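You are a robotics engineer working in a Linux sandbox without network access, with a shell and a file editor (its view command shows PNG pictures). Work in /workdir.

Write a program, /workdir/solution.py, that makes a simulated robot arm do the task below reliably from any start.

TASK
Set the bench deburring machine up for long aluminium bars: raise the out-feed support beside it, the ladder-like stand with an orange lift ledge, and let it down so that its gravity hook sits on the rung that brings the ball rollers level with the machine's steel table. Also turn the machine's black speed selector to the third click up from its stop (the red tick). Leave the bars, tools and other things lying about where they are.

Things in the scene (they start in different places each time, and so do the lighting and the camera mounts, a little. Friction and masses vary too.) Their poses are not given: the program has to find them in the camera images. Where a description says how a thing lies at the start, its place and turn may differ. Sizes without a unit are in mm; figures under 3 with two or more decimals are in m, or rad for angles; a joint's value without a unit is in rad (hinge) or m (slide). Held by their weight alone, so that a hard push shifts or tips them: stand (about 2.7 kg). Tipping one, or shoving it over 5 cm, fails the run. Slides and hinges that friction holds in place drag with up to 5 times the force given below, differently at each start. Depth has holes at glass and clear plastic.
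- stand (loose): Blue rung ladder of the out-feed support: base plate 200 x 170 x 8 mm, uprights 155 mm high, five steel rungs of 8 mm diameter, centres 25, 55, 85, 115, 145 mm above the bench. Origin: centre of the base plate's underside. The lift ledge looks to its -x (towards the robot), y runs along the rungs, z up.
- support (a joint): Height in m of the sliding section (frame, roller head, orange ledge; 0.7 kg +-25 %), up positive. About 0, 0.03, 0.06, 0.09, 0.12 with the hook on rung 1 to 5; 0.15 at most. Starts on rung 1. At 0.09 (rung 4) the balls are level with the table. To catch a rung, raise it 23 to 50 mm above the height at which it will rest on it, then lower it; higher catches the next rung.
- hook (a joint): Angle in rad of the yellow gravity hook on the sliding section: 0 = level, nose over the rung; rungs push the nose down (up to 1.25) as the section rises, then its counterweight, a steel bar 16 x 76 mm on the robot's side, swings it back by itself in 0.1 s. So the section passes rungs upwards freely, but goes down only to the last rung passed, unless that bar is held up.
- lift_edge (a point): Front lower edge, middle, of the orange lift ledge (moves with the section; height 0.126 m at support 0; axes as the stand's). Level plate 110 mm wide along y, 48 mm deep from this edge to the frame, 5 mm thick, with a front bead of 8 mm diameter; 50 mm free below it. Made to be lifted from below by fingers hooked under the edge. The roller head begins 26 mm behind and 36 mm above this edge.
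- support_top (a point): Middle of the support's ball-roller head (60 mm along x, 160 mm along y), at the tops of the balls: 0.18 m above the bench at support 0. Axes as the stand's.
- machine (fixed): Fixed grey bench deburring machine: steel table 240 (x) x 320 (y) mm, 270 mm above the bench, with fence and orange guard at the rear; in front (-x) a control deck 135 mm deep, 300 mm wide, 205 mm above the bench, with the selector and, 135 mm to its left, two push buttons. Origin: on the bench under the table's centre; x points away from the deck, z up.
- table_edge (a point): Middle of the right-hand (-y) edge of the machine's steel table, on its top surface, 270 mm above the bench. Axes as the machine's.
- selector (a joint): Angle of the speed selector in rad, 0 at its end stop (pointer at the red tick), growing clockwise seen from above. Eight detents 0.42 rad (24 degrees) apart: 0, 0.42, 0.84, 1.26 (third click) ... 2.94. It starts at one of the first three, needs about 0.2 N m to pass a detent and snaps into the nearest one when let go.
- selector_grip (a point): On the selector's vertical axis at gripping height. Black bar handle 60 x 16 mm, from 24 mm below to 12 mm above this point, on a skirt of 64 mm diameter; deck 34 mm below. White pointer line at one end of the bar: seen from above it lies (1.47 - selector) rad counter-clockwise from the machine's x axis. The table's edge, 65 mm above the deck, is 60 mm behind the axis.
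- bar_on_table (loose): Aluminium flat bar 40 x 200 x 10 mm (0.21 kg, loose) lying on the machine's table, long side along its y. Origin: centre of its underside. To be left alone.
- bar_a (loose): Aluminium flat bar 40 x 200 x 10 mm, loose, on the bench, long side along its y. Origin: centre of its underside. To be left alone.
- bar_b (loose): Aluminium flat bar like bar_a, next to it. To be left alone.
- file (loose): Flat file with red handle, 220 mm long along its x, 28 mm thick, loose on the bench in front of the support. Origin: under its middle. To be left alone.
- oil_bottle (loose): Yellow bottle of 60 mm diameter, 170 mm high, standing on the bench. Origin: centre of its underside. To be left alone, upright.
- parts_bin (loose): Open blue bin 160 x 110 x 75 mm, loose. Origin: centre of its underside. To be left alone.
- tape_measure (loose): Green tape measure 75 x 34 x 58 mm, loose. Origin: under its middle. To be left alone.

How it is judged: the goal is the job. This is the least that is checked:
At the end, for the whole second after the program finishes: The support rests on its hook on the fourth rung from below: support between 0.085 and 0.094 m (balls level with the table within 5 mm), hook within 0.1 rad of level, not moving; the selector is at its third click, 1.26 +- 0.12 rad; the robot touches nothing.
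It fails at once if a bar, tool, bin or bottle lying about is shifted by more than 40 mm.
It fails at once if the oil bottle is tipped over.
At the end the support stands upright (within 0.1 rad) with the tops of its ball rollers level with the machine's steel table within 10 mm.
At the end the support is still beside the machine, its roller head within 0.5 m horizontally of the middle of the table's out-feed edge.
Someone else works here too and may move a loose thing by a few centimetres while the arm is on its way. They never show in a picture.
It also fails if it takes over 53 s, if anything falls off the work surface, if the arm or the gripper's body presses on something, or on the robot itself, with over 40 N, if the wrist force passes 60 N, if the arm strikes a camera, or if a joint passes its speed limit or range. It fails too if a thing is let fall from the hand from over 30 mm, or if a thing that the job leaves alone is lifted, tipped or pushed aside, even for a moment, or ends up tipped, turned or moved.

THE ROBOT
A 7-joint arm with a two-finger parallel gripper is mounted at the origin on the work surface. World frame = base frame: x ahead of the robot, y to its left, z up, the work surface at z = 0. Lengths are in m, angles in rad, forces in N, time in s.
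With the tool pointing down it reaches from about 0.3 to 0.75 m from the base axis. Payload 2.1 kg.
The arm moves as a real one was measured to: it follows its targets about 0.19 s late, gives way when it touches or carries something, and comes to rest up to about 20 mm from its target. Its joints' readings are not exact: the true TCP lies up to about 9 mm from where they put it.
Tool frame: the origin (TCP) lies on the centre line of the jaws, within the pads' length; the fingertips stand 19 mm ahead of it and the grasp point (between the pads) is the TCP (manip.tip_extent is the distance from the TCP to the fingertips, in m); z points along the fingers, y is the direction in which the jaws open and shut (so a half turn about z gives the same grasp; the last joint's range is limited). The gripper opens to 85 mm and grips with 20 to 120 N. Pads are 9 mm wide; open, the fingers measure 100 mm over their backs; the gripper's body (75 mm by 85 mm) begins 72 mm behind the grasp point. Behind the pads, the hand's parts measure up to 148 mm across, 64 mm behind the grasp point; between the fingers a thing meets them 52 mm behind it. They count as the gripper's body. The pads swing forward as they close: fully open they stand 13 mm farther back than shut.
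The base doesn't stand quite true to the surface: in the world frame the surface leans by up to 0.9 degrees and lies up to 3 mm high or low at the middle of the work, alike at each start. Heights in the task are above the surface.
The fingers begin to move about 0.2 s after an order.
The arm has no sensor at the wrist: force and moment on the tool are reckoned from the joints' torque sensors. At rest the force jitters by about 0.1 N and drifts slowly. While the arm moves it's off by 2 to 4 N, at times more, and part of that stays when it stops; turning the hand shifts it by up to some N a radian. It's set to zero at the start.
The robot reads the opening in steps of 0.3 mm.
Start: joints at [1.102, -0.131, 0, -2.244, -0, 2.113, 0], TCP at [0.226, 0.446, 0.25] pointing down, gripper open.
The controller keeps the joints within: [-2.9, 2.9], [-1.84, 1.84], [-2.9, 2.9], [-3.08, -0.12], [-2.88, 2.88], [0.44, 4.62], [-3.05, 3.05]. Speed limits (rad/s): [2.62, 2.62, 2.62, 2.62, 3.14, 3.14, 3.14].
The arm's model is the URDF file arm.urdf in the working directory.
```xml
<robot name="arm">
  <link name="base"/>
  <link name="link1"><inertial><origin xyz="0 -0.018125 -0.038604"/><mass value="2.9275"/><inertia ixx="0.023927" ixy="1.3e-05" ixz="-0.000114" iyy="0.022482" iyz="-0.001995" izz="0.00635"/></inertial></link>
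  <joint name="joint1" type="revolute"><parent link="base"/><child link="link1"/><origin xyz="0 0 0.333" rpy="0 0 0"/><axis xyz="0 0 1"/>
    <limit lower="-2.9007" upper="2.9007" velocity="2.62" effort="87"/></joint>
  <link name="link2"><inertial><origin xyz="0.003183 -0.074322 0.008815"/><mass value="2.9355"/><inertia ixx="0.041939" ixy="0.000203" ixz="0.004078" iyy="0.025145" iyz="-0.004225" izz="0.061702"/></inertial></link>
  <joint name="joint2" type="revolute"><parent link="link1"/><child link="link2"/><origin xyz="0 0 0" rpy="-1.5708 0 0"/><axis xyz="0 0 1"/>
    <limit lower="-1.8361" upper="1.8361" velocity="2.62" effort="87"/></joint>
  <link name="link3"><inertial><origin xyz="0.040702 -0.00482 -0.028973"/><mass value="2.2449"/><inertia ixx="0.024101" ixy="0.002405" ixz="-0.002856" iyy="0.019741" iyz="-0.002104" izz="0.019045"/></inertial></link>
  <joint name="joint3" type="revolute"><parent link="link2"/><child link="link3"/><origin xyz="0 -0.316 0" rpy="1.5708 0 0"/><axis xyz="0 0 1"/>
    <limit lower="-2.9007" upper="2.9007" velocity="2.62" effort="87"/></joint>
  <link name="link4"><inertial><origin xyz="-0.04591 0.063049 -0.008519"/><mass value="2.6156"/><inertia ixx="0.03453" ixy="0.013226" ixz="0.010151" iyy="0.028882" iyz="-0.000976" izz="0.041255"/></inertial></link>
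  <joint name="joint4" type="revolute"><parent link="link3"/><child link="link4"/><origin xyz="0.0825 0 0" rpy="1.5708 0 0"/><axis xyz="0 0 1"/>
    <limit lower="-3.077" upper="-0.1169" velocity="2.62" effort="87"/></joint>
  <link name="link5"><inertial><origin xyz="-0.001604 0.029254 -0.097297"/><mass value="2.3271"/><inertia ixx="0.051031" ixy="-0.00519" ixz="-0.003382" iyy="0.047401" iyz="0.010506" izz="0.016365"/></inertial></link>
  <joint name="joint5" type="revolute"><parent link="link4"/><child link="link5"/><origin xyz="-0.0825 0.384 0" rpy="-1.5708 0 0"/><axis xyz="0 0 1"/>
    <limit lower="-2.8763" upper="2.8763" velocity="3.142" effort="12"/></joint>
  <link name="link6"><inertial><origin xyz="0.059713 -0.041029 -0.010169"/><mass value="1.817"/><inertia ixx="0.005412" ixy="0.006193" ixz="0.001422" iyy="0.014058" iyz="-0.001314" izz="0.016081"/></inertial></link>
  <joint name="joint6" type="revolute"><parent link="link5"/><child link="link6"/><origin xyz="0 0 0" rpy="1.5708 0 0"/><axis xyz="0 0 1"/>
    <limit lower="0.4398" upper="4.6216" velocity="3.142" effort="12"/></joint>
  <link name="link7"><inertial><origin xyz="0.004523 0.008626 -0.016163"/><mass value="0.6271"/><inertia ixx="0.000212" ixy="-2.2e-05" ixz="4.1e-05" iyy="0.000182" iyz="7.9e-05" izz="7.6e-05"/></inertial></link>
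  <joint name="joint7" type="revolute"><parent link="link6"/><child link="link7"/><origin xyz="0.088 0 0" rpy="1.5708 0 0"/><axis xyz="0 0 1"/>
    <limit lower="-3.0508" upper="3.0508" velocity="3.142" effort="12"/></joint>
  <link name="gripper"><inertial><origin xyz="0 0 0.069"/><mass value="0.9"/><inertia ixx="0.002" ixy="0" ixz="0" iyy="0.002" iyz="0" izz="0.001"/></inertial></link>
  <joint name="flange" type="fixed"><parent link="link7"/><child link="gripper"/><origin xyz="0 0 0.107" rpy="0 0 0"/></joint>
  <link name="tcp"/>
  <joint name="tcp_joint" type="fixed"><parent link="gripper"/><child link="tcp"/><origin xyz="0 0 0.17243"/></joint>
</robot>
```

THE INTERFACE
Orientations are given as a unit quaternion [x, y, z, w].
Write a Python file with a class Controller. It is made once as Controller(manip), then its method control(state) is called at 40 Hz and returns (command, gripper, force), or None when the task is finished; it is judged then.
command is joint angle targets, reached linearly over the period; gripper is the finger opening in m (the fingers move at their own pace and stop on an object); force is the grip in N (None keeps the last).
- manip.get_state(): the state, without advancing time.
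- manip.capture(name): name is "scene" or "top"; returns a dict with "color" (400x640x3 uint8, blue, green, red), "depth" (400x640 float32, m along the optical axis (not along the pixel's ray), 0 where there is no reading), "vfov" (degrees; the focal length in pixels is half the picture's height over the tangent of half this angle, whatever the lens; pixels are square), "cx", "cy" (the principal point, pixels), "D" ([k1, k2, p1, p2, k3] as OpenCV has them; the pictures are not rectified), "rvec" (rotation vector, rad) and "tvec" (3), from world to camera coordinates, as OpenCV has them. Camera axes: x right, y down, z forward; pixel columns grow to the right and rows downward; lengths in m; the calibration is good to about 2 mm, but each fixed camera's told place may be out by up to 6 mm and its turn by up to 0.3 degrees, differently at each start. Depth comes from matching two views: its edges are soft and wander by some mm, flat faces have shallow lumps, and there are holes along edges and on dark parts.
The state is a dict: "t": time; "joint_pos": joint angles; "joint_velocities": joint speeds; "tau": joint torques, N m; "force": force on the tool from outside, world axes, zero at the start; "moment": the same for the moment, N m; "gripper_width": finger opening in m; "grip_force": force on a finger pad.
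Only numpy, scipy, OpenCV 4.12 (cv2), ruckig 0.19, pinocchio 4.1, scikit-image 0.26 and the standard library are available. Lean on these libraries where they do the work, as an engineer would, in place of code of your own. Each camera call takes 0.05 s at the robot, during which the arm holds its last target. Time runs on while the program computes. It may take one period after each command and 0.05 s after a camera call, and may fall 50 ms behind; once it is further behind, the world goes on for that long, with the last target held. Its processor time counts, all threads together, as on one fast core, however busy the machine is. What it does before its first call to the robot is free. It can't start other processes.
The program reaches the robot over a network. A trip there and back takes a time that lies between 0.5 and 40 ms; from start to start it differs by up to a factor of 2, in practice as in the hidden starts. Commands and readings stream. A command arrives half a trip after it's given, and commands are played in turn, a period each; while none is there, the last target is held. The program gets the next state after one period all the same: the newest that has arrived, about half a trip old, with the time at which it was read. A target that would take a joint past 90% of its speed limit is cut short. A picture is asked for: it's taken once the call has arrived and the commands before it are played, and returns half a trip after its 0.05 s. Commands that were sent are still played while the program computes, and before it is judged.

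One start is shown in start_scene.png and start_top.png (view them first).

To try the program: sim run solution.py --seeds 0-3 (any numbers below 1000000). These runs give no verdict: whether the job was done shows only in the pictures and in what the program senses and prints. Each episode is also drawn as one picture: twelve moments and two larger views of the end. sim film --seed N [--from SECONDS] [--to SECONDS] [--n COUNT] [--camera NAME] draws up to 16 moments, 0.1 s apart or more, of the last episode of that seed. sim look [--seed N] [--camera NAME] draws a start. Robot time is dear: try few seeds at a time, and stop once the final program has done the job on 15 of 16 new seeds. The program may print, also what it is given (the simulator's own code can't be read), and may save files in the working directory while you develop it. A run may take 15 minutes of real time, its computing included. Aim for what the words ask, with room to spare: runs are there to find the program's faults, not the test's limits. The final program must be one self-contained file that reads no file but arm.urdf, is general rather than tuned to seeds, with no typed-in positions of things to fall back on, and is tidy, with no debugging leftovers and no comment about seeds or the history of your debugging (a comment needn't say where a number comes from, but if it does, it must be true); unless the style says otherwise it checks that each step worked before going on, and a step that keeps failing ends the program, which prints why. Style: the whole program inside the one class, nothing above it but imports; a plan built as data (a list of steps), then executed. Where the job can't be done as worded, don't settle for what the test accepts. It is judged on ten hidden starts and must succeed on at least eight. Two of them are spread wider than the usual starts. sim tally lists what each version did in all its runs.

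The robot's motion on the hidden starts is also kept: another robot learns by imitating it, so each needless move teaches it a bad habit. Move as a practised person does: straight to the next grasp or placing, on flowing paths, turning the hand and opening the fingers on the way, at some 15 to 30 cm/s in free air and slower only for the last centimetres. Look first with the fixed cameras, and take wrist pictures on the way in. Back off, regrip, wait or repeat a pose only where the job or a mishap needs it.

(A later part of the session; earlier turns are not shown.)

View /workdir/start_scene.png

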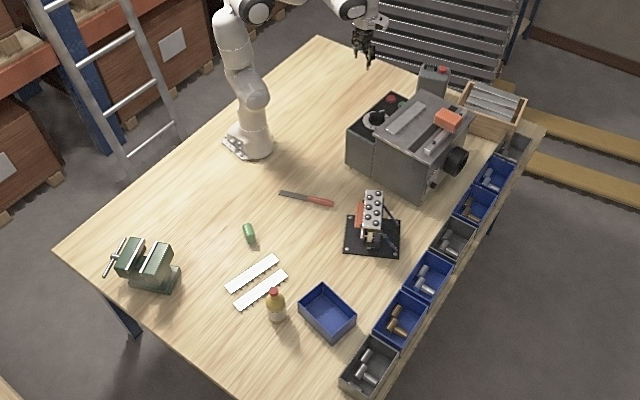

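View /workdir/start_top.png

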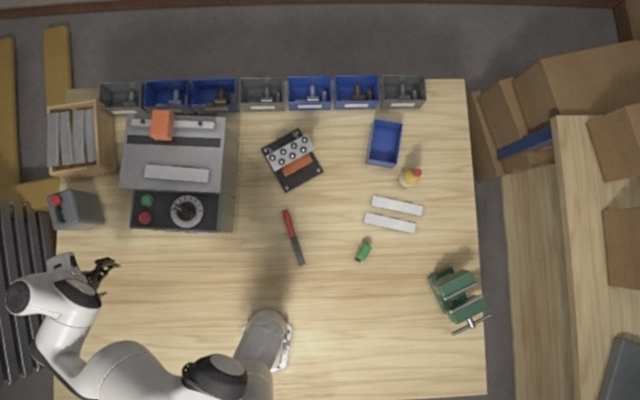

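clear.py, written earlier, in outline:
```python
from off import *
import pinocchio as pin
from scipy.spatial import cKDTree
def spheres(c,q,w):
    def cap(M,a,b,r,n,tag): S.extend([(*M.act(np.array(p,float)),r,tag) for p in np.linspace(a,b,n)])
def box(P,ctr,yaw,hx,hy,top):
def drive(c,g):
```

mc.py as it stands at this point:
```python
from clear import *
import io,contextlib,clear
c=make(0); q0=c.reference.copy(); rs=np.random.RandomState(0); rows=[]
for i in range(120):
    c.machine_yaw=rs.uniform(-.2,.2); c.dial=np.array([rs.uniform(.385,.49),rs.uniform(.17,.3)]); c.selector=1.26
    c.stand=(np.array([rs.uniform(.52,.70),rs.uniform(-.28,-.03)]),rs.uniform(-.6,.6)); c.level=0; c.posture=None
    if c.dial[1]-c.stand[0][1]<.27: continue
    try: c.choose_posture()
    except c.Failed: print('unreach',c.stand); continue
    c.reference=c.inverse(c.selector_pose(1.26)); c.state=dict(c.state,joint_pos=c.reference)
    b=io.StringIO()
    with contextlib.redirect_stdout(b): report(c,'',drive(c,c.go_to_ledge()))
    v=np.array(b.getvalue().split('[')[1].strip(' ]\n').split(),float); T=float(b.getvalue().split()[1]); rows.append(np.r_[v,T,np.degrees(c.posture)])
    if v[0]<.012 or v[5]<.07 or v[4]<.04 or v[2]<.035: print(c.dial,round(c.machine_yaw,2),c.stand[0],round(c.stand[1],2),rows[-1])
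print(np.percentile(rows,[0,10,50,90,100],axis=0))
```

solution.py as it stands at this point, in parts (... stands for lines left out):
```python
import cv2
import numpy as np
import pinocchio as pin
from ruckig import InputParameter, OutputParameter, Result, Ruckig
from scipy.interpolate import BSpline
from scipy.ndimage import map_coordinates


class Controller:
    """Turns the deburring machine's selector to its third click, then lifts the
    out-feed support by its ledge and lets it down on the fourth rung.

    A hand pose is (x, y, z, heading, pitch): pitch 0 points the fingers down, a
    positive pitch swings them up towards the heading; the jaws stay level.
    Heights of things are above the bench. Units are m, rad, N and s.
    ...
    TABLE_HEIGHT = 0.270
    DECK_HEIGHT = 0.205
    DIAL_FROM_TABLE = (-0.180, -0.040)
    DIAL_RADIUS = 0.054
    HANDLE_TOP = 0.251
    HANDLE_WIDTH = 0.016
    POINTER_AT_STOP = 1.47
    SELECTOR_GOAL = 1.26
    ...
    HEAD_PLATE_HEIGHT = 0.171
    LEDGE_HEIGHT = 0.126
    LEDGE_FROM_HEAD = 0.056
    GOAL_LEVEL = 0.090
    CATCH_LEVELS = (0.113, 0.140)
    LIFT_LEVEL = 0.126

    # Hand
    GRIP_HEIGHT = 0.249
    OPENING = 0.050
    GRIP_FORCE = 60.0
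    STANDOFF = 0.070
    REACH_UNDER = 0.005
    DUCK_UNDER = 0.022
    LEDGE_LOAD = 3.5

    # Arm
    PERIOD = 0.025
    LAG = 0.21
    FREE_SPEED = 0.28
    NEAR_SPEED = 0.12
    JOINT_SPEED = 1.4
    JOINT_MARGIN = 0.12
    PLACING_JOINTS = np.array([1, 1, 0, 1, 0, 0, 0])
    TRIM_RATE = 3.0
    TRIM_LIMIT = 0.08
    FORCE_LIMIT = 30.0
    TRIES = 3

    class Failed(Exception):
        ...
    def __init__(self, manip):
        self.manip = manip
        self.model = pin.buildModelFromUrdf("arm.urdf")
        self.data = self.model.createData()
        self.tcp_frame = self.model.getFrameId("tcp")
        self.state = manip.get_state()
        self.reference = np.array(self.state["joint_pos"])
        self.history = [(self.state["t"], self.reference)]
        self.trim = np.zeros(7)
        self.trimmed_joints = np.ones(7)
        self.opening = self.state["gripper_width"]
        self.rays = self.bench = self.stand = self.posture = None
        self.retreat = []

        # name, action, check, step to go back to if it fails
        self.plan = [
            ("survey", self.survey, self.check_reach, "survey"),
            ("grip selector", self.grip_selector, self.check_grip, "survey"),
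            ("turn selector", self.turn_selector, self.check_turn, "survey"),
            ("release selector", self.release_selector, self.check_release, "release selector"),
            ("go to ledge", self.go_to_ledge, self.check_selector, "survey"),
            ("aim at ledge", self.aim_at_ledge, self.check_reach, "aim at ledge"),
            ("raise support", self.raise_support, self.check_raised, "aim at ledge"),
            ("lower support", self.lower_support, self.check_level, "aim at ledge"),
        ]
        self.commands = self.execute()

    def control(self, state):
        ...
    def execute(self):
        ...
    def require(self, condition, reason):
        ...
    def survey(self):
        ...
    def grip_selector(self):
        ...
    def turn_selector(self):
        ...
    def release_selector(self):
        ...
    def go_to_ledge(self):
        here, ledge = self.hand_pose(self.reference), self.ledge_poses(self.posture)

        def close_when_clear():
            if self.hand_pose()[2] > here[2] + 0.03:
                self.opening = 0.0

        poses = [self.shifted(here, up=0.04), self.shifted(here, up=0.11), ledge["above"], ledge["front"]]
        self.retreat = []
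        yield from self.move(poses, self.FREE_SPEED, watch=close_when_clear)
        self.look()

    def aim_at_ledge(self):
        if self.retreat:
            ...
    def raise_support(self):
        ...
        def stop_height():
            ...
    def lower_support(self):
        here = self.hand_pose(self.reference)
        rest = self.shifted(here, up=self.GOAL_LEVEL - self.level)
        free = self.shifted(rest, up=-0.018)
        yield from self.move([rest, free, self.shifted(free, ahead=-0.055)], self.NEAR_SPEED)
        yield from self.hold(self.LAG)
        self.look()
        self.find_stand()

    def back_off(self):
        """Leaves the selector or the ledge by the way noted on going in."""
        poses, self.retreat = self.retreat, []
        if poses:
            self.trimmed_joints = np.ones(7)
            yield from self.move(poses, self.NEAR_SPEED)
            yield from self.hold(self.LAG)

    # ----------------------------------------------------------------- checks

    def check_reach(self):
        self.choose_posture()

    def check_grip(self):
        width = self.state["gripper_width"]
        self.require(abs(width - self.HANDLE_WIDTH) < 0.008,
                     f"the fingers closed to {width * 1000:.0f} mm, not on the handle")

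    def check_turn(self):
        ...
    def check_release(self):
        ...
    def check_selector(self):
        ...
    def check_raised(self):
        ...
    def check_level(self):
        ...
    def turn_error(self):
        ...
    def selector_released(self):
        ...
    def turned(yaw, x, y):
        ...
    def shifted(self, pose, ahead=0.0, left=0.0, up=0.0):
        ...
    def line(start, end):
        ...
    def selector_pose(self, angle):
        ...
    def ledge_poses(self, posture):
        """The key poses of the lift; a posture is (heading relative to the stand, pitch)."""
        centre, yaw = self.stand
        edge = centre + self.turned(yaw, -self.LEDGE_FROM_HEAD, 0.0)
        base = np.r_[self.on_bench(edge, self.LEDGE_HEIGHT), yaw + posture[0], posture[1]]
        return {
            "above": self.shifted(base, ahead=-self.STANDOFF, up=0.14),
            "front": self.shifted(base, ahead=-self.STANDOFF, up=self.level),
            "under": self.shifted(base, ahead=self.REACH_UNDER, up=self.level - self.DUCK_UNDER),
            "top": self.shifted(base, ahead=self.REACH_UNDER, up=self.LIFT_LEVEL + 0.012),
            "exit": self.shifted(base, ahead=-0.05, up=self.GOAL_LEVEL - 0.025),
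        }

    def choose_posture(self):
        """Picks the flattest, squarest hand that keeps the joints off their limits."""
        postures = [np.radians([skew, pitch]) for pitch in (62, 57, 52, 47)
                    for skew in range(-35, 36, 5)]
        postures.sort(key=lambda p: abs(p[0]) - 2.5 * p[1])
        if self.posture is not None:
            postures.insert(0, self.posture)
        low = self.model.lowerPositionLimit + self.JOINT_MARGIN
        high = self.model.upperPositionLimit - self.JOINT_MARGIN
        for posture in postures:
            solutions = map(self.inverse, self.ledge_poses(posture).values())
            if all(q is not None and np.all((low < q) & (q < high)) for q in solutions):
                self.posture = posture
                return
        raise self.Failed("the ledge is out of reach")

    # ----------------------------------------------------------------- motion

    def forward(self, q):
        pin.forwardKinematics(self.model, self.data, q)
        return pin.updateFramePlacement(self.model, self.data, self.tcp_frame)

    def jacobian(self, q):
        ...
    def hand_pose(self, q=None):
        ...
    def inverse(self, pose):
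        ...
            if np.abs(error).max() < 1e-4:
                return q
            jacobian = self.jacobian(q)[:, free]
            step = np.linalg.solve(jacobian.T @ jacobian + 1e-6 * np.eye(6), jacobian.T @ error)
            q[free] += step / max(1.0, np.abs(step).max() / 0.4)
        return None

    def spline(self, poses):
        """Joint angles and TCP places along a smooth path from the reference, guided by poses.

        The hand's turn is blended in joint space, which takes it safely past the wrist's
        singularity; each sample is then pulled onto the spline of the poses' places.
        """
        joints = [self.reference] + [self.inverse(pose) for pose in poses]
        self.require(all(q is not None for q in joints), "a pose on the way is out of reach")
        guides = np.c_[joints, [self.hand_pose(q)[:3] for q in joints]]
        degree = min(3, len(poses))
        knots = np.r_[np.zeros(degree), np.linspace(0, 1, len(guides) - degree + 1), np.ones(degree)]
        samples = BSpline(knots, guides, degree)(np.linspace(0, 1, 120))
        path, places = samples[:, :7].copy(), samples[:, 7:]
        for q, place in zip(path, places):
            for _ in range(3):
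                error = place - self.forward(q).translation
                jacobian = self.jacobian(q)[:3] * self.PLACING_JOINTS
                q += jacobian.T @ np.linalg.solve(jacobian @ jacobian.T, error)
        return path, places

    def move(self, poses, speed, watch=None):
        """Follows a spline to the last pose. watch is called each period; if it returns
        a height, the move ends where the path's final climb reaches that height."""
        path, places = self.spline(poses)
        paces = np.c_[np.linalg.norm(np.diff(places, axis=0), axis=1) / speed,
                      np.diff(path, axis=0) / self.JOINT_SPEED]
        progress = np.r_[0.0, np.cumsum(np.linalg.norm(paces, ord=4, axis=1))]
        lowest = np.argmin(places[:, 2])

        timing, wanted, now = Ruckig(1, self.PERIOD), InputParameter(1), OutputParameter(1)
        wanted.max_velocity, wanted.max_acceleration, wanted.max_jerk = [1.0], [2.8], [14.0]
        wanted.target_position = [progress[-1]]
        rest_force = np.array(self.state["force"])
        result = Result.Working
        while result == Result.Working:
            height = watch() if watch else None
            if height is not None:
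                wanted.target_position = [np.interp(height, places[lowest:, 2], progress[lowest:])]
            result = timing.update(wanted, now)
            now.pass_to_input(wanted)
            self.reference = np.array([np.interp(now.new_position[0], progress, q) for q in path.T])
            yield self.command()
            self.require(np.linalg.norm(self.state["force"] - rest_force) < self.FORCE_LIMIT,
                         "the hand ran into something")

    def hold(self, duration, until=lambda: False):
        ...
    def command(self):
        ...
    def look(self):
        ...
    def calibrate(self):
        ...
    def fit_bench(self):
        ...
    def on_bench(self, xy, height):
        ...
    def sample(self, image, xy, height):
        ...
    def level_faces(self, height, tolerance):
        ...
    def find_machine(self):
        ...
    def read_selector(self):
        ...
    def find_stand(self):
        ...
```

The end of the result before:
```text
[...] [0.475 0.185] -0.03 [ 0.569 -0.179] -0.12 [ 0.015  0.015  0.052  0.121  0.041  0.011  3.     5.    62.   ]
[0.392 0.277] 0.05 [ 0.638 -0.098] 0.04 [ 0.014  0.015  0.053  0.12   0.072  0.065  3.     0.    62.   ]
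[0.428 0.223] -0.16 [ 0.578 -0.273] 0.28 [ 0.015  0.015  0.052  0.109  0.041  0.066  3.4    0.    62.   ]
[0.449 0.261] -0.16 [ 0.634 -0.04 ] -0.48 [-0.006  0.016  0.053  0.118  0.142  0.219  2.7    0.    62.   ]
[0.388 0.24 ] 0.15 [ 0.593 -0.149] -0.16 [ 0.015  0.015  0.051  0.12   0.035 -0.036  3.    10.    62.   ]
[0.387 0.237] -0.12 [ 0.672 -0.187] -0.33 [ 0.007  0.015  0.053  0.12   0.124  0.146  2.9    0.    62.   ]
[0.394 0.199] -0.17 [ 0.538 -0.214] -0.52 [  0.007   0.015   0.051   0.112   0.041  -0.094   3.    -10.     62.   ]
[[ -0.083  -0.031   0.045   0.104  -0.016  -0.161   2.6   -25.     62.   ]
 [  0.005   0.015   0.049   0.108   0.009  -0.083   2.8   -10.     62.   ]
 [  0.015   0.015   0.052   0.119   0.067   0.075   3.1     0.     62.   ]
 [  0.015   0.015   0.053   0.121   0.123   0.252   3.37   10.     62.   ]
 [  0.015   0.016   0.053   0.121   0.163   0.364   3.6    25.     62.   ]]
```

```bash
cd /workdir; python3 - <<'E'
s=open('solution.py').read()
def rep(a,b,n=1):
    global s
    assert s.count(a)>=1,a
    s=s.replace(a,b)
rep('''        here, ledge = self.hand_pose(self.reference), self.ledge_poses(self.posture)
''','''        here = self.hand_pose(self.reference)
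''')
rep('''        poses = [self.shifted(here, up=0.04), self.shifted(here, up=0.11), ledge["above"], ledge["front"]]
''','')
rep('self.move(poses, self.FREE_SPEED, watch=close','self.move(self.way_to_ledge(self.posture), self.FREE_SPEED, watch=close')
rep('''            "above": self.shifted(base, ahead=-self.STANDOFF, up=0.14),
''','')
a=s.index('    def choose_posture('); b=s.index('    # ----------------------------------------------------------------- motion')
s=s[:a]+'''    def way_to_ledge(self, posture):
        """Up off the selector, out past the corner of the machine's table, down to the ledge."""
        grip, front = self.selector_pose(self.SELECTOR_GOAL), self.ledge_poses(posture)["front"]
        beside = np.r_[self.on_bench(self.dial + self.turned(self.machine_yaw, BX, BY), BZ), 0.5*(grip[3]+front[3]), 0.0]
        return [self.shifted(grip, up=0.04), self.shifted(grip, up=0.085), beside, self.shifted(front, up=AU), front]

    def choose_posture(self, with_way=True):
        """Picks the flattest, squarest hand that leaves the arm room throughout."""
        postures = [np.radians([skew, pitch]) for pitch in (62, 56, 50) for skew in range(-35, 36, 5)]
        postures.sort(key=lambda p: abs(p[0]) - 3.0 * p[1])
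        if self.posture is not None:
            postures.insert(0, self.posture)
        start = self.inverse(self.selector_pose(self.SELECTOR_GOAL))
        self.require(start is not None, "the selector is out of reach")
        for posture in postures:
            if all(self.has_room(self.inverse(pose)) for pose in self.ledge_poses(posture).values()):
                if not with_way or self.within_limits(self.spline(start, self.way_to_ledge(posture))[0], 0.08):
                    self.posture = posture
                    return
        raise self.Failed("the ledge is out of reach")

    def within_limits(self, q, margin):
        return np.all((q > self.model.lowerPositionLimit + margin) & (q < self.model.upperPositionLimit - margin))

    def has_room(self, q):
        """Whether the joints are off their limits, and hand and wrist clear of the machine."""
        if q is None or not self.within_limits(q, self.JOINT_MARGIN):
            return False
        tcp = self.forward(q).translation
        spine = np.linspace(tcp, self.data.oMi[6].translation, 8)[2:, :2] - self.dial
        ahead, left = self.turned(-self.machine_yaw, *spine.T).T
        return np.hypot(np.maximum(-0.075 - ahead, 0), np.maximum(-0.12 - left, 0)).min() > 0.11

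'''+s[b:]
rep('def spline(self, poses)','def spline(self, start, poses)'); rep('[self.reference] + [self.inverse','[start] + [self.inverse'); rep('self.spline(poses)','self.spline(self.reference, poses)')
rep('from the reference, guided','from joints start, guided')
rep('class Controller:','BX,BY,BZ,AU=0,-.16,.32,.08\nclass Controller:')
open('solution.py','w').write(s)
E
cat > mc.py <<'E'
from clear import *
import io,contextlib,clear,solution
def run(verbose):
  c=make(0); q0=c.reference.copy(); rs=np.random.RandomState(0); rows=[]
  for i in range(120):
    c.machine_yaw=rs.uniform(-.2,.2); c.dial=np.array([rs.uniform(.385,.49),rs.uniform(.17,.3)]); c.selector=1.26
    c.stand=(np.array([rs.uniform(.52,.70),rs.uniform(-.28,-.03)]),rs.uniform(-.6,.6)); c.level=0; c.posture=None
    if c.dial[1]-c.stand[0][1]<.27: continue
    t=time.time()
    try: c.choose_posture()
    except c.Failed: print('unreach',c.dial,c.stand); continue
    t=time.time()-t
    c.reference=c.inverse(c.selector_pose(1.26)); c.state=dict(c.state,joint_pos=c.reference)
    b=io.StringIO()
    with contextlib.redirect_stdout(b): report(c,'',drive(c,c.go_to_ledge()))
    v=np.array(b.getvalue().split('[')[1].strip(' ]\n').split(),float); T=float(b.getvalue().split()[1]); rows.append(np.r_[v,T,abs(np.degrees(c.posture)),t])
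    if verbose and (v[0]<.012 or v[5]<.07 or v[4]<.03 or v[2]<.035): print(c.dial,round(c.machine_yaw,2),c.stand[0],round(c.stand[1],2),rows[-1])
  print(np.percentile(rows,[0,10,50,90,100],axis=0))
if __name__=='__main__':
  if len(sys.argv)>1: solution.BX,solution.BY,solution.BZ,solution.AU=map(float,sys.argv[1:])
  print(sys.argv); run(len(sys.argv)==1)
E
export OMP_NUM_THREADS=1 OPENBLAS_NUM_THREADS=1; for a in "0 -.16 .32 .08" "0.01 -.18 .32 .04" "0.02 -.2 .32 .06" "0 -.18 .32 .0"; do python3 mc.py $a > "o$a.txt" & done; wait; cat o*.txt; rm o*.txt
```

```text
['mc.py', '0', '-.16', '.32', '.08']
unreach [0.423 0.244] (array([ 0.599, -0.033]), -0.47754622710236627)
unreach [0.402 0.255] (array([ 0.566, -0.163]), -0.3066892895980767)
unreach [0.397 0.255] (array([ 0.545, -0.231]), -0.15752979520684307)
unreach [0.395 0.279] (array([ 0.537, -0.036]), -0.03761855802275815)
unreach [0.449 0.266] (array([ 0.527, -0.209]), -0.4557641265441973)
unreach [0.413 0.238] (array([ 0.537, -0.136]), 0.515155437091457)
unreach [0.387 0.278] (array([ 0.521, -0.111]), -0.27599043216940217)
unreach [0.417 0.256] (array([ 0.572, -0.125]), -0.08547755886508068)
unreach [0.445 0.223] (array([ 0.532, -0.106]), -0.0557487807863174)
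unreach [0.403 0.238] (array([ 0.53, -0.23]), -0.5777738466472632)
unreach [0.392 0.258] (array([ 0.602, -0.146]), 0.4760055516484104)
unreach [0.462 0.203] (array([ 0.558, -0.15 ]), -0.5692047383345621)
unreach [0.397 0.237] (array([ 0.544, -0.101]), -0.12472835663124748)
unreach [0.452 0.218] (array([ 0.545, -0.074]), -0.3721825057166904)
unreach [0.391 0.264] (array([ 0.522, -0.087]), -0.42366402551954996)
unreach [0.394 0.257] (array([ 0.564, -0.175]), 0.06884254958870029)
unreach [0.424 0.246] (array([ 0.569, -0.187]), -0.36353486377723243)
unreach [0.39  0.274] (array([ 0.534, -0.15 ]), -0.23182788054576464)
unreach [0.412 0.187] (array([ 0.522, -0.251]), 0.1421763114152974)
unreach [0.47  0.236] (array([ 0.58 , -0.082]), -0.4833084892410904)
unreach [0.44 0.26] (array([ 0.536, -0.223]), -0.10763812477184925)
unreach [0.393 0.261] (array([ 0.565, -0.27 ]), -0.528066842100512)
unreach [0.419 0.258] (array([ 0.531, -0.128]), -0.026824196548300705)
unreach [0.41  0.237] (array([ 0.586, -0.166]), -0.1950271418829121)
unreach [0.391 0.231] (array([ 0.541, -0.166]), 0.5759547916107711)
unreach [0.394 0.199] (array([ 0.538, -0.214]), -0.5206206454596544)
[[ 0.014  0.016  0.038  0.104  0.039  0.08   2.9    0.    50.     0.005]
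 [ 0.014  0.016  0.041  0.107  0.045  0.083  3.     0.    56.     0.006]
 [ 0.015  0.016  0.052  0.12   0.077  0.11   3.2    0.    62.     0.009]
 [ 0.015  0.016  0.053  0.138  0.129  0.274  3.5   30.    62.     0.08 ]
 [ 0.015  0.016  0.053  0.172  0.153  0.374  3.8   35.    62.     0.178]]
['mc.py', '0', '-.18', '.32', '.0']
unreach [0.423 0.244] (array([ 0.599, -0.033]), -0.47754622710236627)
unreach [0.402 0.255] (array([ 0.566, -0.163]), -0.3066892895980767)
unreach [0.397 0.255] (array([ 0.545, -0.231]), -0.15752979520684307)
unreach [0.395 0.279] (array([ 0.537, -0.036]), -0.03761855802275815)
unreach [0.449 0.266] (array([ 0.527, -0.209]), -0.4557641265441973)
unreach [0.387 0.278] (array([ 0.521, -0.111]), -0.27599043216940217)
unreach [0.417 0.256] (array([ 0.572, -0.125]), -0.08547755886508068)
unreach [0.403 0.238] (array([ 0.53, -0.23]), -0.5777738466472632)
unreach [0.462 0.203] (array([ 0.558, -0.15 ]), -0.5692047383345621)
unreach [0.397 0.237] (array([ 0.544, -0.101]), -0.12472835663124748)
unreach [0.452 0.218] (array([ 0.545, -0.074]), -0.3721825057166904)
unreach [0.391 0.264] (array([ 0.522, -0.087]), -0.42366402551954996)
unreach [0.394 0.257] (array([ 0.564, -0.175]), 0.06884254958870029)
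unreach [0.39  0.274] (array([ 0.534, -0.15 ]), -0.23182788054576464)
unreach [0.412 0.187] (array([ 0.522, -0.251]), 0.1421763114152974)
unreach [0.47  0.236] (array([ 0.58 , -0.082]), -0.4833084892410904)
unreach [0.419 0.258] (array([ 0.531, -0.128]), -0.026824196548300705)
unreach [0.394 0.199] (array([ 0.538, -0.214]), -0.5206206454596544)
[[ 0.014  0.016  0.019  0.104  0.042  0.08   2.8    0.    50.     0.006]
 [ 0.014  0.016  0.034  0.107  0.053  0.085  3.     0.    59.     0.006]
 [ 0.015  0.016  0.05   0.12   0.082  0.114  3.1    0.    62.     0.008]
 [ 0.015  0.016  0.053  0.129  0.134  0.287  3.4   30.    62.     0.059]
 [ 0.015  0.016  0.053  0.18   0.156  0.401  3.8   35.    62.     0.179]]
['mc.py', '0.01', '-.18', '.32', '.04']
unreach [0.423 0.244] (array([ 0.599, -0.033]), -0.47754622710236627)
unreach [0.402 0.255] (array([ 0.566, -0.163]), -0.3066892895980767)
unreach [0.397 0.255] (array([ 0.545, -0.231]), -0.15752979520684307)
unreach [0.395 0.279] (array([ 0.537, -0.036]), -0.03761855802275815)
unreach [0.387 0.278] (array([ 0.521, -0.111]), -0.27599043216940217)
unreach [0.417 0.256] (array([ 0.572, -0.125]), -0.08547755886508068)
unreach [0.403 0.238] (array([ 0.53, -0.23]), -0.5777738466472632)
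unreach [0.462 0.203] (array([ 0.558, -0.15 ]), -0.5692047383345621)
unreach [0.397 0.237] (array([ 0.544, -0.101]), -0.12472835663124748)
unreach [0.452 0.218] (array([ 0.545, -0.074]), -0.3721825057166904)
unreach [0.391 0.264] (array([ 0.522, -0.087]), -0.42366402551954996)
unreach [0.394 0.257] (array([ 0.564, -0.175]), 0.06884254958870029)
unreach [0.39  0.274] (array([ 0.534, -0.15 ]), -0.23182788054576464)
unreach [0.412 0.187] (array([ 0.522, -0.251]), 0.1421763114152974)
unreach [0.47  0.236] (array([ 0.58 , -0.082]), -0.4833084892410904)
unreach [0.419 0.258] (array([ 0.531, -0.128]), -0.026824196548300705)
unreach [0.394 0.199] (array([ 0.538, -0.214]), -0.5206206454596544)
[[ 0.014  0.016  0.023  0.104  0.042  0.08   2.9    0.    50.     0.005]
 [ 0.015  0.016  0.04   0.107  0.048  0.084  3.     0.    56.     0.006]
 [ 0.015  0.016  0.051  0.12   0.08   0.118  3.2    0.    62.     0.008]
 [ 0.015  0.016  0.053  0.136  0.133  0.287  3.44  30.    62.     0.077]
 [ 0.015  0.016  0.053  0.18   0.156  0.404  3.8   35.    62.     0.214]]
['mc.py', '0.02', '-.2', '.32', '.06']
unreach [0.423 0.244] (array([ 0.599, -0.033]), -0.47754622710236627)
unreach [0.402 0.255] (array([ 0.566, -0.163]), -0.3066892895980767)
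unreach [0.397 0.255] (array([ 0.545, -0.231]), -0.15752979520684307)
unreach [0.395 0.279] (array([ 0.537, -0.036]), -0.03761855802275815)
unreach [0.387 0.278] (array([ 0.521, -0.111]), -0.27599043216940217)
unreach [0.417 0.256] (array([ 0.572, -0.125]), -0.08547755886508068)
unreach [0.403 0.238] (array([ 0.53, -0.23]), -0.5777738466472632)
unreach [0.462 0.203] (array([ 0.558, -0.15 ]), -0.5692047383345621)
unreach [0.397 0.237] (array([ 0.544, -0.101]), -0.12472835663124748)
unreach [0.452 0.218] (array([ 0.545, -0.074]), -0.3721825057166904)
unreach [0.391 0.264] (array([ 0.522, -0.087]), -0.42366402551954996)
unreach [0.394 0.257] (array([ 0.564, -0.175]), 0.06884254958870029)
unreach [0.39  0.274] (array([ 0.534, -0.15 ]), -0.23182788054576464)
unreach [0.412 0.187] (array([ 0.522, -0.251]), 0.1421763114152974)
unreach [0.47  0.236] (array([ 0.58 , -0.082]), -0.4833084892410904)
unreach [0.419 0.258] (array([ 0.531, -0.128]), -0.026824196548300705)
unreach [0.394 0.199] (array([ 0.538, -0.214]), -0.5206206454596544)
[[ 0.014  0.016  0.028  0.104  0.042  0.081  3.     0.    50.     0.006]
 [ 0.015  0.016  0.041  0.107  0.048  0.084  3.06   0.    62.     0.006]
 [ 0.015  0.016  0.051  0.12   0.084  0.127  3.2    0.    62.     0.009]
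 [ 0.015  0.016  0.053  0.121  0.135  0.299  3.5   30.    62.     0.05 ]
 [ 0.015  0.016  0.054  0.18   0.158  0.421  3.8   35.    62.     0.142]]
```

```bash
cd /workdir; cat > mc2.py <<'E'
from clear import *
from scipy.interpolate import BSpline
c=make(0); rs=np.random.RandomState(0)
lo,hi=c.model.lowerPositionLimit,c.model.upperPositionLimit
c.STANDOFF=float(sys.argv[1]); DZ=float(sys.argv[2])
def path(post,beta,lead):
    grip=c.selector_pose(1.26); front=c.shifted(c.ledge_poses(post)['front'],up=DZ)
    beside=np.r_[c.on_bench(c.dial+c.turned(c.machine_yaw,.01,-.18),.32),front[3],0]
    P=[grip,c.shifted(grip,up=.04),c.shifted(grip,up=.085),beside,c.shifted(front,up=.07),front]
    Q=[c.inverse(p) for p in P]
    if any(q is None for q in Q): return None
    Q[4]=Q[5]*(1-beta)+Q[3]*beta
    if lead: Q[4][4]=Q[5][4]
    G=np.c_[Q,np.array(P)[:,:3]]; kn=np.r_[0,0,0,np.linspace(0,1,len(G)-2),1,1,1]
    S=BSpline(kn,G,3)(np.linspace(0,1,50)); pa=S[:,:7].copy()
    for q,pl in zip(pa,S[:,7:]):
        for _ in range(4):
            e=pl-c.forward(q).translation; J=c.jacobian(q)[:3]*c.PLACING_JOINTS; q+=J.T@np.linalg.solve(J@J.T,e)
    return pa
res=[]
posts=[np.radians([s,p]) for p in (62,56,50) for s in range(-35,36,5)]; posts.sort(key=lambda p:abs(p[0])-3*p[1])
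opts=[(0,0),(.5,0),(.5,1),(1,0),(1,1)]
for i in range(120):
    c.machine_yaw=rs.uniform(-.2,.2); c.dial=np.array([rs.uniform(.385,.49),rs.uniform(.17,.3)]); c.selector=1.26
    c.stand=(np.array([rs.uniform(.52,.70),rs.uniform(-.28,-.03)]),rs.uniform(-.6,.6)); c.level=0
    if c.dial[1]-c.stand[0][1]<.27: continue
    ok=[p for p in posts if all(c.has_room(c.inverse(c.shifted(x,up=DZ*(k=='front')))) for k,x in c.ledge_poses(p).items())]
    r=[abs(np.degrees(ok[0][0])) if ok else np.nan]
    for o in opts:
        v=np.nan
        for p in ok:
            pa=path(p,*o)
            if pa is not None and c.within_limits(pa,.07): v=abs(np.degrees(p[0])); break
        r.append(v)
    res.append(r)
    if not ok: print('static',c.dial,round(c.machine_yaw,2),c.stand)
res=np.array(res); print(sys.argv,len(res),np.isnan(res).sum(0),np.nanmean(res,0))
E
sed -i 's/.min() > 0.11/.min() > 0.095/; s/JOINT_MARGIN = 0.12/JOINT_MARGIN = 0.09/' solution.py
export OMP_NUM_THREADS=1 OPENBLAS_NUM_THREADS=1; for a in ".07 0" ".06 0" ".06 -.02" ".07 -.02"; do python3 mc2.py $a > "o$a.txt" & done; wait; cat o*.txt; rm o*.txt
```

```text
static [0.391 0.264] -0.15 (array([ 0.522, -0.087]), -0.42366402551954996)
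['mc2.py', '.06', '-.02'] 114 [ 1 17  3  1  1  1] [3.894 7.423 4.865 4.646 4.248 3.894]
static [0.391 0.264] -0.15 (array([ 0.522, -0.087]), -0.42366402551954996)
['mc2.py', '.06', '0'] 114 [ 1 18  3  3  2  1] [3.407 7.656 4.955 3.874 4.018 3.451]
static [0.391 0.264] -0.15 (array([ 0.522, -0.087]), -0.42366402551954996)
['mc2.py', '.07', '-.02'] 114 [ 1 19  3  3  3  1] [4.381 8.211 6.306 4.82  4.595 4.381]
static [0.391 0.264] -0.15 (array([ 0.522, -0.087]), -0.42366402551954996)
['mc2.py', '.07', '0'] 114 [ 1 20  4  3  3  2] [3.496 8.085 6.773 5.495 4.685 3.616]
```

```bash
cd /workdir; python3 - <<'E'
s=open('solution.py').read()
def rep(a,b,n=1):
    global s
    assert s.count(a)>=1,a
    s=s.replace(a,b)
rep('BX,BY,BZ,AU=0,-.16,.32,.08\n','')
a=s.index('        self.rays = self.bench = self.stand'); b=s.index('    # ----------------------------------------------------------------- checks')
s=s[:a]+'''        self.rays = self.bench = self.posture = None
        self.trail = []

        # name, action, check, what to do if it fails, step to go on with after that
        self.plan = [
            ("survey", self.survey, self.plan_way, self.pause, "survey"),
            ("grip selector", self.grip_selector, self.check_grip, self.leave_selector, "survey"),
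            ("turn selector", self.turn_selector, self.check_turn, self.leave_selector, "survey"),
            ("release selector", self.release_selector, self.check_release, self.pause, "release selector"),
            ("go to ledge", self.go_to_ledge, self.check_selector, self.return_to_selector, "survey"),
            ("aim at ledge", self.aim_at_ledge, self.check_reach, self.look_again, "aim at ledge"),
            ("raise support", self.raise_support, self.check_raised, self.lower_support, "aim at ledge"),
            ("lower support", self.lower_support, self.check_level, self.look_again, "aim at ledge"),
        ]
        self.commands = self.execute()

    def control(self, state):
        self.state = state
        return next(self.commands, None)

    def execute(self):
        """Runs the plan. Actions yield commands, if they move at all; checks raise Failed."""
        names = [step[0] for step in self.plan]
        failures = dict.fromkeys(names, 0)
        index = 0
        try:
            while index < len(self.plan):
                name, action, check, recovery, resume = self.plan[index]
                try:
                    yield from action() or ()
                    check()
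                    index += 1
                except self.Failed as reason:
                    print(f"{name}: {reason}")
                    failures[name] += 1
                    yield from recovery()
                    self.require(failures[name] < self.TRIES, f"'{name}' failed {self.TRIES} times")
                    index = names.index(resume)
        except self.Failed as reason:
            print(f"Giving up: {reason}.")
        else:
            print(f"Done: selector at {self.selector:.2f} rad, support at {self.level * 1000:.0f} mm.")

    def require(self, condition, reason):
        if not condition:
            raise self.Failed(reason)

    # ------------------------------------------------------------------ steps

    def survey(self):
        self.look()
        self.find_machine()
        self.read_selector()
        self.find_stand()

    def grip_selector(self):
        here, grip = self.hand_pose(self.reference), self.selector_pose(self.selector)
        over = self.shifted(grip, up=0.08)
        rise = np.r_[0.75 * here[:2] + 0.25 * over[:2], over[2], here[3:]]
        self.opening = self.OPENING
        yield from self.move([rise, over, self.shifted(grip, up=0.04), grip], self.FREE_SPEED)
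        self.opening = 0.0
        yield from self.hold(0.3)
        # The handle now places the hand: only the last joint goes on being corrected.
        self.trimmed_joints = np.eye(7)[6]
        yield from self.hold(1.0, until=lambda: self.state["grip_force"] > 0.3 * self.GRIP_FORCE)

    def turn_selector(self):
        yield from self.move([self.selector_pose(self.SELECTOR_GOAL)], self.FREE_SPEED)
        yield from self.hold(0.8, until=lambda: self.turn_error() < 0.06)

    def release_selector(self):
        """Opens the fingers, and meanwhile sees whether the stand has been moved."""
        self.opening = self.OPENING
        yield self.command()
        self.look()
        self.find_stand()
        self.plan_way()
        yield from self.hold(1.0, until=self.selector_released)
        self.trimmed_joints = np.ones(7)

    def go_to_ledge(self):
        clear = self.selector_pose(self.SELECTOR_GOAL)[2] + 0.03

        def close_when_clear():
            if self.hand_pose()[2] > clear:
                self.opening = 0.0

        yield from self.follow(self.way, self.FREE_SPEED, watch=close_when_clear)
        self.look()

    def aim_at_ledge(self):
        self.find_stand()

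    def raise_support(self):
        """Slides the shut fingers under the ledge and lifts, measuring the stroke from
        the height at which they take up the load."""
        poses = self.ledge_poses(self.posture)
        under, top = poses["under"], poses["top"]
        stroke = self.LIFT_LEVEL - self.level
        unloaded = []
        self.contact_height = None

        def stop_height():
            height, load = self.hand_pose()[2], -self.state["force"][2]
            if self.contact_height is None:
                unloaded.append(load)
                if load - np.median(unloaded) > self.LEDGE_LOAD and height > under[2] - 0.01:
                    self.contact_height = height
                return top[2] - 0.02
            return self.contact_height + stroke

        way_in = self.line(self.shifted(under, ahead=-0.045), under)[:-1]
        yield from self.move(way_in + self.line(under, top), self.NEAR_SPEED, watch=stop_height)
        yield from self.hold(0.3)
        self.look()
        self.find_stand()

    def lower_support(self):
        here = self.hand_pose(self.reference)
        rest = self.shifted(here, up=self.GOAL_LEVEL - self.level)
        free = self.shifted(rest, up=-0.018)
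        yield from self.move([rest, free, self.shifted(free, ahead=-0.06)], self.NEAR_SPEED)
        yield from self.hold(self.LAG)
        self.look()
        self.find_stand()

    # ------------------------------------------------------------- recoveries

    def pause(self):
        yield from self.hold(0.3)

    def look_again(self):
        yield from self.pause()
        self.look()

    def leave_selector(self):
        """Lets go and moves aside, so that the top camera sees the dial again."""
        self.opening = self.OPENING
        yield from self.hold(1.0, until=self.selector_released)
        self.trimmed_joints = np.ones(7)
        over = self.shifted(self.hand_pose(self.reference), up=0.08)
        aside = np.r_[self.dial + self.turned(self.machine_yaw, -0.12, 0.17), over[2:]]
        yield from self.move([over, over, aside], self.FREE_SPEED)
        yield from self.pause()

    def return_to_selector(self):
        path, places = self.way
        reached = np.argmin(np.linalg.norm(path - self.reference, axis=1))
        summit = min(np.argmax(places[:, 2]), max(reached - 1, 0))
        self.opening = self.OPENING
        yield from self.follow((path[summit:reached + 1][::-1], places[summit:reached + 1][::-1]), self.FREE_SPEED)
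        yield from self.leave_selector()

'''+s[b:]
rep('''    def check_reach(self):
        self.choose_posture()
''','''    def check_reach(self):
        self.posture = next(self.postures(), None)
        self.require(self.posture is not None, "the ledge is out of reach")
''')
a=s.index('    def way_to_ledge('); b=s.index('    def within_limits(')
s=s[:a]+'''    def postures(self):
        """Yields the postures that leave the arm room at the ledge: the one in use, then
        the flattest and squarest first."""
        choices = [np.radians([skew, pitch]) for pitch in (62, 56, 50) for skew in range(-35, 36, 5)]
        choices.sort(key=lambda posture: abs(posture[0]) - 3.0 * posture[1])
        if self.posture is not None:
            choices.insert(0, self.posture)
        for posture in choices:
            if all(self.has_room(self.inverse(pose)) for pose in self.ledge_poses(posture).values()):
                yield posture

    def plan_way(self):
        """Plans the way up off the selector, past the table's corner and down to the ledge.
        For a near stand the hand tilts late, so that the wrist clears the shoulder."""
        grip = self.selector_pose(self.SELECTOR_GOAL)
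        past_corner = self.dial + self.turned(self.machine_yaw, 0.01, -0.18)
        for posture in self.postures():
            front = self.ledge_poses(posture)["front"]
            beside = np.r_[past_corner, grip[2] + 0.07, front[3], 0.0]
            guides = self.guides([grip, self.shifted(grip, up=0.04), self.shifted(grip, up=0.085),
                                  beside, front, front])
            guides[4, 9] += 0.07
            for lateness in (0.4, 1.0):
                guides[4, 5] = guides[5, 5] + lateness * (guides[3, 5] - guides[5, 5])
                way = self.spline(guides)
                if self.within_limits(way[0], self.JOINT_MARGIN):
                    self.posture, self.way = posture, way
                    return
        raise self.Failed("the ledge is out of reach")

'''+s[b:]
a=s.index('    def spline('); b=s.index('        degree = min(')
s=s[:a]+'''    def guides(self, poses):
        """One row of joint angles and TCP place for each pose."""
        joints = [self.inverse(pose) for pose in poses]
        self.require(all(q is not None for q in joints), "a pose on the way is out of reach")
        return np.c_[joints, np.array(poses)[:, :3]]

    def spline(self, guides):
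        """Joint angles and TCP places along a smooth path from the first guide to the last.

        The hand's turn is blended in joint space, which takes it safely past the wrist's
        singularity; each sample is then pulled onto the spline of the guides' places.
        """
'''+s[b:]
rep('min(3, len(poses))','min(3, len(guides) - 1)')
rep('''        """Follows a spline to the last pose. watch is called each period; if it returns
        a height, the move ends where the path's final climb reaches that height."""
        path, places = self.spline(self.reference, poses)
''','''        start = np.r_[self.reference, self.hand_pose(self.reference)[:3]]
        yield from self.follow(self.spline(np.vstack([start, self.guides(poses)])), speed, watch)

    def follow(self, way, speed, watch=None):
        """Travels along a spline. watch is called each period; if it returns a height,
        the move ends where the path's final climb reaches that height."""
        path, places = way
''')
rep('STANDOFF = 0.070','STANDOFF = 0.065')
rep("        self.trail = []\n","")
open('solution.py','w').write(s)
E
sed -i 's/choose_posture/plan_way/g' off.py mc.py; sed -i 's/if len(sys.argv)>1.*/pass/' mc.py;  OMP_NUM_THREADS=1 python3 mc.py; python3 clear.py | grep -v sel
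```

```text
['mc.py']
[0.482 0.179] 0.03 [ 0.536 -0.275] 0.4 [ 0.015  0.016  0.033  0.107  0.099  0.317  3.5    0.    62.     0.006]
unreach [0.387 0.278] (array([ 0.521, -0.111]), -0.27599043216940217)
[0.416 0.201] 0.18 [ 0.538 -0.276] 0.52 [ 0.015  0.016  0.032  0.106  0.088  0.268  3.7    0.    62.     0.006]
unreach [0.452 0.218] (array([ 0.545, -0.074]), -0.3721825057166904)
unreach [0.391 0.264] (array([ 0.522, -0.087]), -0.42366402551954996)
[[ 0.014  0.016  0.032  0.104  0.043  0.091  3.     0.    56.     0.005]
 [ 0.015  0.016  0.041  0.108  0.057  0.11   3.1    0.    62.     0.006]
 [ 0.015  0.016  0.047  0.12   0.095  0.218  3.4    0.    62.     0.008]
 [ 0.015  0.016  0.047  0.121  0.152  0.391  3.8   20.    62.     0.03 ]
 [ 0.015  0.016  0.048  0.15   0.175  0.502  4.    35.    62.     0.08 ]]
0 [ 0. 62.]
   tran T 3.2 len 0.49 direct 0.37 vmax 0.28 zmax 0.32 mach,handle,stand,bench,base,lim [0.015 0.016 0.047 0.12  0.079 0.099]
1 [ 0. 62.]
   tran T 3.6 len 0.81 direct 0.32 vmax 0.89 zmax 0.32 mach,handle,stand,bench,base,lim [0.017 0.016 0.047 0.121 0.079 0.124]
2 [-15.  62.]
   tran T 3.8 len 0.76 direct 0.44 vmax 0.65 zmax 0.32 mach,handle,stand,bench,base,lim [0.018 0.016 0.044 0.118 0.079 0.112]
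3 [15. 62.]
   tran T 3.8 len 0.70 direct 0.46 vmax 0.55 zmax 0.32 mach,handle,stand,bench,base,lim [0.021 0.016 0.044 0.128 0.07  0.166]
4 [ 0. 62.]
   tran T 3.1 len 0.49 direct 0.37 vmax 0.27 zmax 0.32 mach,handle,stand,bench,base,lim [0.015 0.016 0.047 0.121 0.077 0.184]
5 [ 0. 62.]
   tran T 3.2 len 0.58 direct 0.47 vmax 0.28 zmax 0.32 mach,handle,stand,bench,base,lim [0.015 0.016 0.048 0.119 0.147 0.247]
6 [10. 62.]
   tran T 3.8 len 0.80 direct 0.41 vmax 0.85 zmax 0.32 mach,handle,stand,bench,base,lim [0.022 0.016 0.046 0.13  0.058 0.136]
7 [ 0. 62.]
   tran T 3.1 len 0.45 direct 0.32 vmax 0.28 zmax 0.31 mach,handle,stand,bench,base,lim [0.014 0.016 0.047 0.12  0.089 0.122]
8 [ 0. 62.]
   tran T 3.2 len 0.53 direct 0.41 vmax 0.28 zmax 0.32 mach,handle,stand,bench,base,lim [0.018 0.016 0.047 0.124 0.078 0.123]
9 [ 0. 62.]
   tran T 3.1 len 0.57 direct 0.46 vmax 0.28 zmax 0.31 mach,handle,stand,bench,base,lim [0.014 0.016 0.047 0.121 0.162 0.396]
10 [ 0. 62.]
   tran T 3.1 len 0.54 direct 0.43 vmax 0.28 zmax 0.32 mach,handle,stand,bench,base,lim [0.018 0.016 0.047 0.124 0.146 0.37 ]
11 [ 0. 62.]
   tran T 3.2 len 0.56 direct 0.45 vmax 0.28 zmax 0.32 mach,handle,stand,bench,base,lim [0.021 0.016 0.048 0.127 0.141 0.242]
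```

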